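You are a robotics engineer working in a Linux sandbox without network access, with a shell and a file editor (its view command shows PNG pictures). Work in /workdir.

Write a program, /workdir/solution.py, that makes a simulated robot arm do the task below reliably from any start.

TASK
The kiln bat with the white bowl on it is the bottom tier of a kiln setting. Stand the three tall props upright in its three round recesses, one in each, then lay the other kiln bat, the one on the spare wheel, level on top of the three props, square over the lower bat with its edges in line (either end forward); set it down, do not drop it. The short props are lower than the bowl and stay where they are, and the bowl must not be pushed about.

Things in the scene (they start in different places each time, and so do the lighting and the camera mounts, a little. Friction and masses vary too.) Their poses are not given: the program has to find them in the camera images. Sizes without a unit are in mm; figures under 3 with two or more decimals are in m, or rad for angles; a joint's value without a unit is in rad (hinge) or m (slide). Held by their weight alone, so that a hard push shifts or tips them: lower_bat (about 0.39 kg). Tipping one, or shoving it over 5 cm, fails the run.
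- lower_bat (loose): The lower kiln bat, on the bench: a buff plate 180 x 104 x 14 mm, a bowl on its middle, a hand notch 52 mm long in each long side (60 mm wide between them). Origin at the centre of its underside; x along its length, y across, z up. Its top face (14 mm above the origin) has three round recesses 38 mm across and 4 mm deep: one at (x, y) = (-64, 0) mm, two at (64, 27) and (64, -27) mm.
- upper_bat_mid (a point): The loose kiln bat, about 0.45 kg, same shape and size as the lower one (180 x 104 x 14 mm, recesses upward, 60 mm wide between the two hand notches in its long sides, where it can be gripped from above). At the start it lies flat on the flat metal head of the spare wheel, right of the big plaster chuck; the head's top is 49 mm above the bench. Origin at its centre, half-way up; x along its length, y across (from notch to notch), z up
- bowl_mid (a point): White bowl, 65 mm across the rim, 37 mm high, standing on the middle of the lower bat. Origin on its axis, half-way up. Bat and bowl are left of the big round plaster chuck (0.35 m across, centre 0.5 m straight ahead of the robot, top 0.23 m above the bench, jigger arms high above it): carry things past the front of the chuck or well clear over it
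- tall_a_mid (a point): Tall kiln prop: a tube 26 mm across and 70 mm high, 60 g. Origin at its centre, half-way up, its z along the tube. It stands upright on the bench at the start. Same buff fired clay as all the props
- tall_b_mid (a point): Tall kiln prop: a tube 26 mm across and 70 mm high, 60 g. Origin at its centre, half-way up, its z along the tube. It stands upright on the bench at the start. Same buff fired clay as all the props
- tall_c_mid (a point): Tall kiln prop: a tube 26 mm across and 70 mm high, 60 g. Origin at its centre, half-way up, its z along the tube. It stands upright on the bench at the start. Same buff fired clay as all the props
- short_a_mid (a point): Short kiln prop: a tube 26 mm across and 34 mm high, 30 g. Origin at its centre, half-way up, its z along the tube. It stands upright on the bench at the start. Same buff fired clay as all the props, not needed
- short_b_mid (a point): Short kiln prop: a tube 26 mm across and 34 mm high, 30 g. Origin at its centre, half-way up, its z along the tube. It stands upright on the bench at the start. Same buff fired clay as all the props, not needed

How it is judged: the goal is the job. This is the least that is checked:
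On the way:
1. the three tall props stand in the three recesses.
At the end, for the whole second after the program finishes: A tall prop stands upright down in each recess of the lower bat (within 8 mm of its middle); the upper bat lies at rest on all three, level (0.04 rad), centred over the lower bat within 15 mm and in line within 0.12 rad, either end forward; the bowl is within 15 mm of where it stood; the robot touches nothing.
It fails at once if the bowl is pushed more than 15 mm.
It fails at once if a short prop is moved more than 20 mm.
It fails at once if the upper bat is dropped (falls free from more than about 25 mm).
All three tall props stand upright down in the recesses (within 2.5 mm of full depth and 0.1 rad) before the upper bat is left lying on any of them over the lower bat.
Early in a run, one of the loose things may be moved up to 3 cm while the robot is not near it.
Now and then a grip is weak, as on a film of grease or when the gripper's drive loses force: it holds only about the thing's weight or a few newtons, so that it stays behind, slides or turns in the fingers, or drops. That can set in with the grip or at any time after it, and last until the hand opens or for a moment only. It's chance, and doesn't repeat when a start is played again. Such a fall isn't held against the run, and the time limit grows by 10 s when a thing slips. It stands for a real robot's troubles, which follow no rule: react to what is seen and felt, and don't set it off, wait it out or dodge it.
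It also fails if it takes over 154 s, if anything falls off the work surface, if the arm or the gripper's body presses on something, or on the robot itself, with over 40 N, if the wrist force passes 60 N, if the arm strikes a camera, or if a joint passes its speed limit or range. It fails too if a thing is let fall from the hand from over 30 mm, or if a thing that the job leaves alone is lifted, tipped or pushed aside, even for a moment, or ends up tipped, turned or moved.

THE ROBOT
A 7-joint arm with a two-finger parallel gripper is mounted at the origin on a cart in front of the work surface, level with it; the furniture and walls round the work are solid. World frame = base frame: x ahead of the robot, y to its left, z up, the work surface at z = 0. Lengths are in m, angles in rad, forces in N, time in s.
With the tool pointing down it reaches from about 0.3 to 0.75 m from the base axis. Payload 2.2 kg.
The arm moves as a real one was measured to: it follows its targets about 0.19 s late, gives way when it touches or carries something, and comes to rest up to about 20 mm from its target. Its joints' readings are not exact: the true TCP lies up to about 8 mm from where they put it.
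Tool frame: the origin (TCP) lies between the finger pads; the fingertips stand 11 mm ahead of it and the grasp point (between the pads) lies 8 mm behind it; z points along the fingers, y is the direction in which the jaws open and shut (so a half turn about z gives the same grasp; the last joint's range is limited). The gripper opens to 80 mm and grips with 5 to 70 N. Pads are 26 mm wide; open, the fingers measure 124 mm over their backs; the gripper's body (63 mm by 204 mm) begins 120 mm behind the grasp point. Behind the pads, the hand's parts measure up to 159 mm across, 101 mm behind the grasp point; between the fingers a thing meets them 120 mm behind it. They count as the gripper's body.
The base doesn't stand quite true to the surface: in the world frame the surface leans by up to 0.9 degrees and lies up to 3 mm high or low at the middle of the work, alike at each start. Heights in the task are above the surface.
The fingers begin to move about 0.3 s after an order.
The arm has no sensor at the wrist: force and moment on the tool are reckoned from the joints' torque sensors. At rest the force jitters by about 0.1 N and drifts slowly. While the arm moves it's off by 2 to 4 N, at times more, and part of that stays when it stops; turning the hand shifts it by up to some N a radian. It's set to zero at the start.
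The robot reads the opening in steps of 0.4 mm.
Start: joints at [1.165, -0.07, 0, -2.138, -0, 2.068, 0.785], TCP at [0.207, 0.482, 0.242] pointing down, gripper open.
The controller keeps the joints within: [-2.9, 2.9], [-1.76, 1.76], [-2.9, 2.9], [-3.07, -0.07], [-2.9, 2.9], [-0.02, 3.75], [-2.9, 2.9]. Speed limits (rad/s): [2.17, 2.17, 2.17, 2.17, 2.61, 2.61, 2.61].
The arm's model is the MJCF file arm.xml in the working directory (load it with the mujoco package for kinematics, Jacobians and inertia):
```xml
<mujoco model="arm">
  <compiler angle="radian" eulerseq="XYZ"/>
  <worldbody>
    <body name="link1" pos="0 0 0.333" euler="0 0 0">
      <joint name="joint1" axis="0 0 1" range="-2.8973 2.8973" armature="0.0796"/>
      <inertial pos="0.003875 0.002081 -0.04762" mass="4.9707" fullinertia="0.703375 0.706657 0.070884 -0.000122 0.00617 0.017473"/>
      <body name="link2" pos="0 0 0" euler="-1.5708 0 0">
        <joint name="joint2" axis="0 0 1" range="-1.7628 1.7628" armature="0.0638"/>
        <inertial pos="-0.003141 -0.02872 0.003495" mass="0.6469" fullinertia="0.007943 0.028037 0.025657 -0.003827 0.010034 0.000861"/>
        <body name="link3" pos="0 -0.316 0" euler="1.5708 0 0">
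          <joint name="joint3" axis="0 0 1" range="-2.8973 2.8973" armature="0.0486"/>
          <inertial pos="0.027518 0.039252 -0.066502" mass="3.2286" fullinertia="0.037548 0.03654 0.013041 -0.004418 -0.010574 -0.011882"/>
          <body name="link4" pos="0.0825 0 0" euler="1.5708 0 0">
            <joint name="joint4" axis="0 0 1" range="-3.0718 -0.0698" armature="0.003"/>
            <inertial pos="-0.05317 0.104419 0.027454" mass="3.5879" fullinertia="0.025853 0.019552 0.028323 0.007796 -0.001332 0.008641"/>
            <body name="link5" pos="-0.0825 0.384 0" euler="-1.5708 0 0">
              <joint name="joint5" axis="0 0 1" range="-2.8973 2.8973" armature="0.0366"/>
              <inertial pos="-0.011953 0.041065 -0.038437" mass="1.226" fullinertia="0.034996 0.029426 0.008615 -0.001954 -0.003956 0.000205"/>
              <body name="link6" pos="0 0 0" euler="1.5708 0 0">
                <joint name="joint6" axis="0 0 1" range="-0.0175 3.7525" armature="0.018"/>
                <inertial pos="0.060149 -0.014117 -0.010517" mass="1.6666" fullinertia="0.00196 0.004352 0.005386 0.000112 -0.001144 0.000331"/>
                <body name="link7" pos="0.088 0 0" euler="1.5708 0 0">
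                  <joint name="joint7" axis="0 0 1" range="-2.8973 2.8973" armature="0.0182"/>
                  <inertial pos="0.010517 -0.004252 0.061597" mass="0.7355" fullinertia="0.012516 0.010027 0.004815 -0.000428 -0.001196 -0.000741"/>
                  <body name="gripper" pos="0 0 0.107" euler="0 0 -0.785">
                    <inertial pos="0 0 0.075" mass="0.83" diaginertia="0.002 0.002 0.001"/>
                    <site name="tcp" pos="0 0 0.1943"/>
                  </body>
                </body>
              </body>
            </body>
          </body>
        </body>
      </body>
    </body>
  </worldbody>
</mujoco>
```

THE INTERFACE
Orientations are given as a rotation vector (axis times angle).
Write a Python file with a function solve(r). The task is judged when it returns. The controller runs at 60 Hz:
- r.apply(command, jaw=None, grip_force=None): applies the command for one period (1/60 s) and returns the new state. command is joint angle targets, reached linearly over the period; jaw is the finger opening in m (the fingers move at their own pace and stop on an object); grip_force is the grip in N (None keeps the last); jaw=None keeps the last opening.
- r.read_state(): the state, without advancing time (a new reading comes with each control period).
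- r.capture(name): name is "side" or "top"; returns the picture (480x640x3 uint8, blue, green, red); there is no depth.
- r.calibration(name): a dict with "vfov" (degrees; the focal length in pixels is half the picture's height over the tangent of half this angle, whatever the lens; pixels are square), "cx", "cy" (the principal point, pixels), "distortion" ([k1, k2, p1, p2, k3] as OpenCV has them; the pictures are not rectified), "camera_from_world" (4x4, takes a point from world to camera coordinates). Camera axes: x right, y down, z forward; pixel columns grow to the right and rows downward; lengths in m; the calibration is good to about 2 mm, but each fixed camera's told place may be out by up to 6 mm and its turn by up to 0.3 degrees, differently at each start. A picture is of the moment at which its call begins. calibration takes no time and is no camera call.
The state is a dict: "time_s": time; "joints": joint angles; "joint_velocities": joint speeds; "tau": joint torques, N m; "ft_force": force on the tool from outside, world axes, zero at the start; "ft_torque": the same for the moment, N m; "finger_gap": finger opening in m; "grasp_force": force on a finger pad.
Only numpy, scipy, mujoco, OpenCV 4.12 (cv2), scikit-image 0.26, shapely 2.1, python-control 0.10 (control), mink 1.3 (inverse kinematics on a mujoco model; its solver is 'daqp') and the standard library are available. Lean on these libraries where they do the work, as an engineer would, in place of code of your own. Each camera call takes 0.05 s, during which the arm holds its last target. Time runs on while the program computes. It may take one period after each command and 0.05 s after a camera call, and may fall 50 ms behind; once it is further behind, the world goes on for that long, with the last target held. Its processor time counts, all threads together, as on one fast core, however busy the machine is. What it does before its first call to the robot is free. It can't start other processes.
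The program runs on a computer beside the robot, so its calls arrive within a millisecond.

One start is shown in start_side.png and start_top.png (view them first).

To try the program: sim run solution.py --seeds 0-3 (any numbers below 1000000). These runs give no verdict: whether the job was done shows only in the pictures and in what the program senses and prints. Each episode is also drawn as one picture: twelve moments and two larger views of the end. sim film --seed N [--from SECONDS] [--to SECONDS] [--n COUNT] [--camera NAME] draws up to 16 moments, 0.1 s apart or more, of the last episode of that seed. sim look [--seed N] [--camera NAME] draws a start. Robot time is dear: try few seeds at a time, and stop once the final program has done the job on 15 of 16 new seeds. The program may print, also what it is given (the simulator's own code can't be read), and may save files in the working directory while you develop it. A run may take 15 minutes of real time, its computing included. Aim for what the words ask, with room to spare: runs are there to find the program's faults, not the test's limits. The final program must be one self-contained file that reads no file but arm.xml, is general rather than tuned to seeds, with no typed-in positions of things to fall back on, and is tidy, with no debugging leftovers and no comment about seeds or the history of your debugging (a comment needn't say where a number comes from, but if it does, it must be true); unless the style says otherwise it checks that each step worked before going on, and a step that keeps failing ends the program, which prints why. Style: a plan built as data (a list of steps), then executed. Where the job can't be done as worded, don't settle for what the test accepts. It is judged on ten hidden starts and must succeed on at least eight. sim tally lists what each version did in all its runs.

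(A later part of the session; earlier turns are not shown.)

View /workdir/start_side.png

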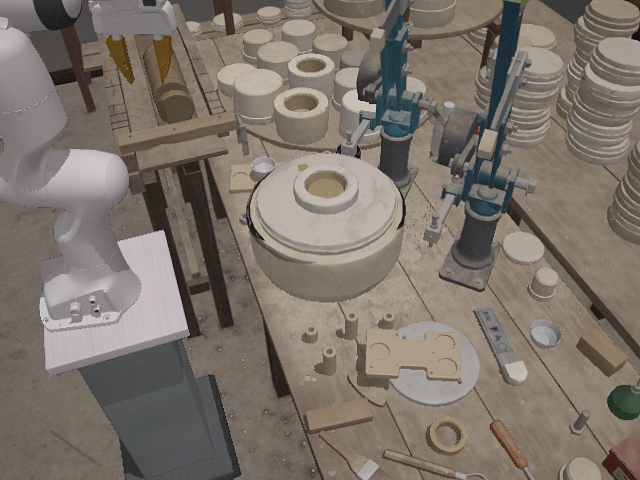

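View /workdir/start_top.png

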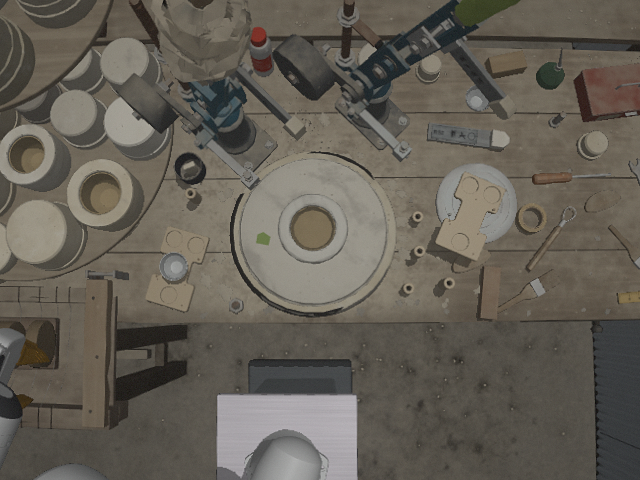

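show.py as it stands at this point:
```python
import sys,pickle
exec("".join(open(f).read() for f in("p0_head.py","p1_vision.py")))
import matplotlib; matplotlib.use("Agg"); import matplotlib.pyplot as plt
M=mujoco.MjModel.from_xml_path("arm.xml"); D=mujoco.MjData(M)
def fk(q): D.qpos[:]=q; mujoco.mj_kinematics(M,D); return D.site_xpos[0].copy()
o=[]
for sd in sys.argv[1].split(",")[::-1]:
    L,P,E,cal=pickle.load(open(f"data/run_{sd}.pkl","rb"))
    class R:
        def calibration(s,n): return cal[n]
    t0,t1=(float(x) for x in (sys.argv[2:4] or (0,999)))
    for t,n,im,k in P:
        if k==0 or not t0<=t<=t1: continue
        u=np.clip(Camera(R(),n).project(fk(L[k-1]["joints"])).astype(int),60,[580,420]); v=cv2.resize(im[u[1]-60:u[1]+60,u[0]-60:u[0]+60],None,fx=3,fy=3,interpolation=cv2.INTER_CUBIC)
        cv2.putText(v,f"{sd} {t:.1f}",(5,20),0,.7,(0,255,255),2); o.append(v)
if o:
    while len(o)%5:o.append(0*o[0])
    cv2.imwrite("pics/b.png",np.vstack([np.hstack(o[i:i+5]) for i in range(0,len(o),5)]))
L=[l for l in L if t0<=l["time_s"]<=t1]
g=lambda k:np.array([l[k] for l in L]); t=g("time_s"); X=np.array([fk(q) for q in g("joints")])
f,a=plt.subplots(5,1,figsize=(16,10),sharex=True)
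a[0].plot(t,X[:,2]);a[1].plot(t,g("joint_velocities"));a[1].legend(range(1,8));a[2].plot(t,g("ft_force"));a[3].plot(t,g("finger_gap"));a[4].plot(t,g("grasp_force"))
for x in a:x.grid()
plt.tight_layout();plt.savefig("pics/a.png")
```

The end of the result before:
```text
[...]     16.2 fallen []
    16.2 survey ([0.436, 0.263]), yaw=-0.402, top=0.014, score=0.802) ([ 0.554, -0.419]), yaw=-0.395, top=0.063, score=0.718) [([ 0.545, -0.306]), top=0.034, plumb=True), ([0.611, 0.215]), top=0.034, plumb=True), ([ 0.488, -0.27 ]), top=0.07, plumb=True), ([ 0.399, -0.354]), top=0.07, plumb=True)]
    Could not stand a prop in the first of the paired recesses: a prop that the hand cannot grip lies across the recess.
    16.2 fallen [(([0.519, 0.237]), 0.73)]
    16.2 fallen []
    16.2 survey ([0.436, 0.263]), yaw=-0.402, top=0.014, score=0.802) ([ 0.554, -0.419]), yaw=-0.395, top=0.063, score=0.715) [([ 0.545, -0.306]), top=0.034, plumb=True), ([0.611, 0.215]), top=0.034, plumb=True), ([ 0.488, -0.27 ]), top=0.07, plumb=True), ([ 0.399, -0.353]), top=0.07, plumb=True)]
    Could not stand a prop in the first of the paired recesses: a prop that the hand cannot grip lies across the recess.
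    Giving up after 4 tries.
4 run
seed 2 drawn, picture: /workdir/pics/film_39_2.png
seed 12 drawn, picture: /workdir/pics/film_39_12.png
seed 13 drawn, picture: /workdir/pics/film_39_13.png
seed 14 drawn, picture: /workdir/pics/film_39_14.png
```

```bash
cd /workdir; grep " opt " out.txt | grep -E "11.0|16.2" | head -32 | paste - - - -; python show.py 14 46 53; python - <<'E'
import pickle,cv2,numpy as np
o=[]
for sd,t in((13,15.4),(14,11),(2,16.2)):
    P=pickle.load(open(f"data/run_{sd}.pkl","rb"))[1]
    im=min((p for p in P if p[1]=="top"),key=lambda p:abs(p[0]-t))[2]; o.append(cv2.resize(im[130:380,110:560],None,fx=2,fy=2,interpolation=cv2.INTER_CUBIC))
cv2.imwrite("pics/c.png",np.vstack(o))
E
```

View /workdir/pics/c.png

View /workdir/pics/a.png

```text
    11.0 opt 2.01 0.65 0.018 -51	    11.0 opt 2.01 0.65 0.03 -47	    11.0 opt 2.01 0.8 0.018 -57	    11.0 opt 2.01 0.8 0.03 -56
    11.0 opt 2.01 0.95 0.018 -57	    11.0 opt 2.01 0.95 0.03 -57	    11.0 opt 2.01 1.1 0.018 -57	    11.0 opt 2.01 1.1 0.03 -57
    11.0 opt -1.13 0.65 0.018 -31	    11.0 opt -1.13 0.65 0.03 -35	    11.0 opt -1.13 0.8 0.018 -30	    11.0 opt -1.13 0.8 0.03 -32
    11.0 opt -1.13 0.95 0.018 -30	    11.0 opt -1.13 0.95 0.03 -32	    11.0 opt -1.13 1.1 0.018 -48	    11.0 opt -1.13 1.1 0.03 -48
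    16.2 opt 0.52 0.65 0.018 -37	    16.2 opt 0.52 0.65 0.03 -34	    16.2 opt 0.52 0.8 0.018 -42	    16.2 opt 0.52 0.8 0.03 -41
    16.2 opt 0.52 0.95 0.018 -42	    16.2 opt 0.52 0.95 0.03 -42	    16.2 opt 0.52 1.1 0.018 -42	    16.2 opt 0.52 1.1 0.03 -42
    16.2 opt 3.67 0.65 0.018 -40	    16.2 opt 3.67 0.65 0.03 -33	    16.2 opt 3.67 0.8 0.018 -54	    16.2 opt 3.67 0.8 0.03 -51
    16.2 opt 3.67 0.95 0.018 -53	    16.2 opt 3.67 0.95 0.03 -54	    16.2 opt 3.67 1.1 0.018 -58	    16.2 opt 3.67 1.1 0.03 -53
```

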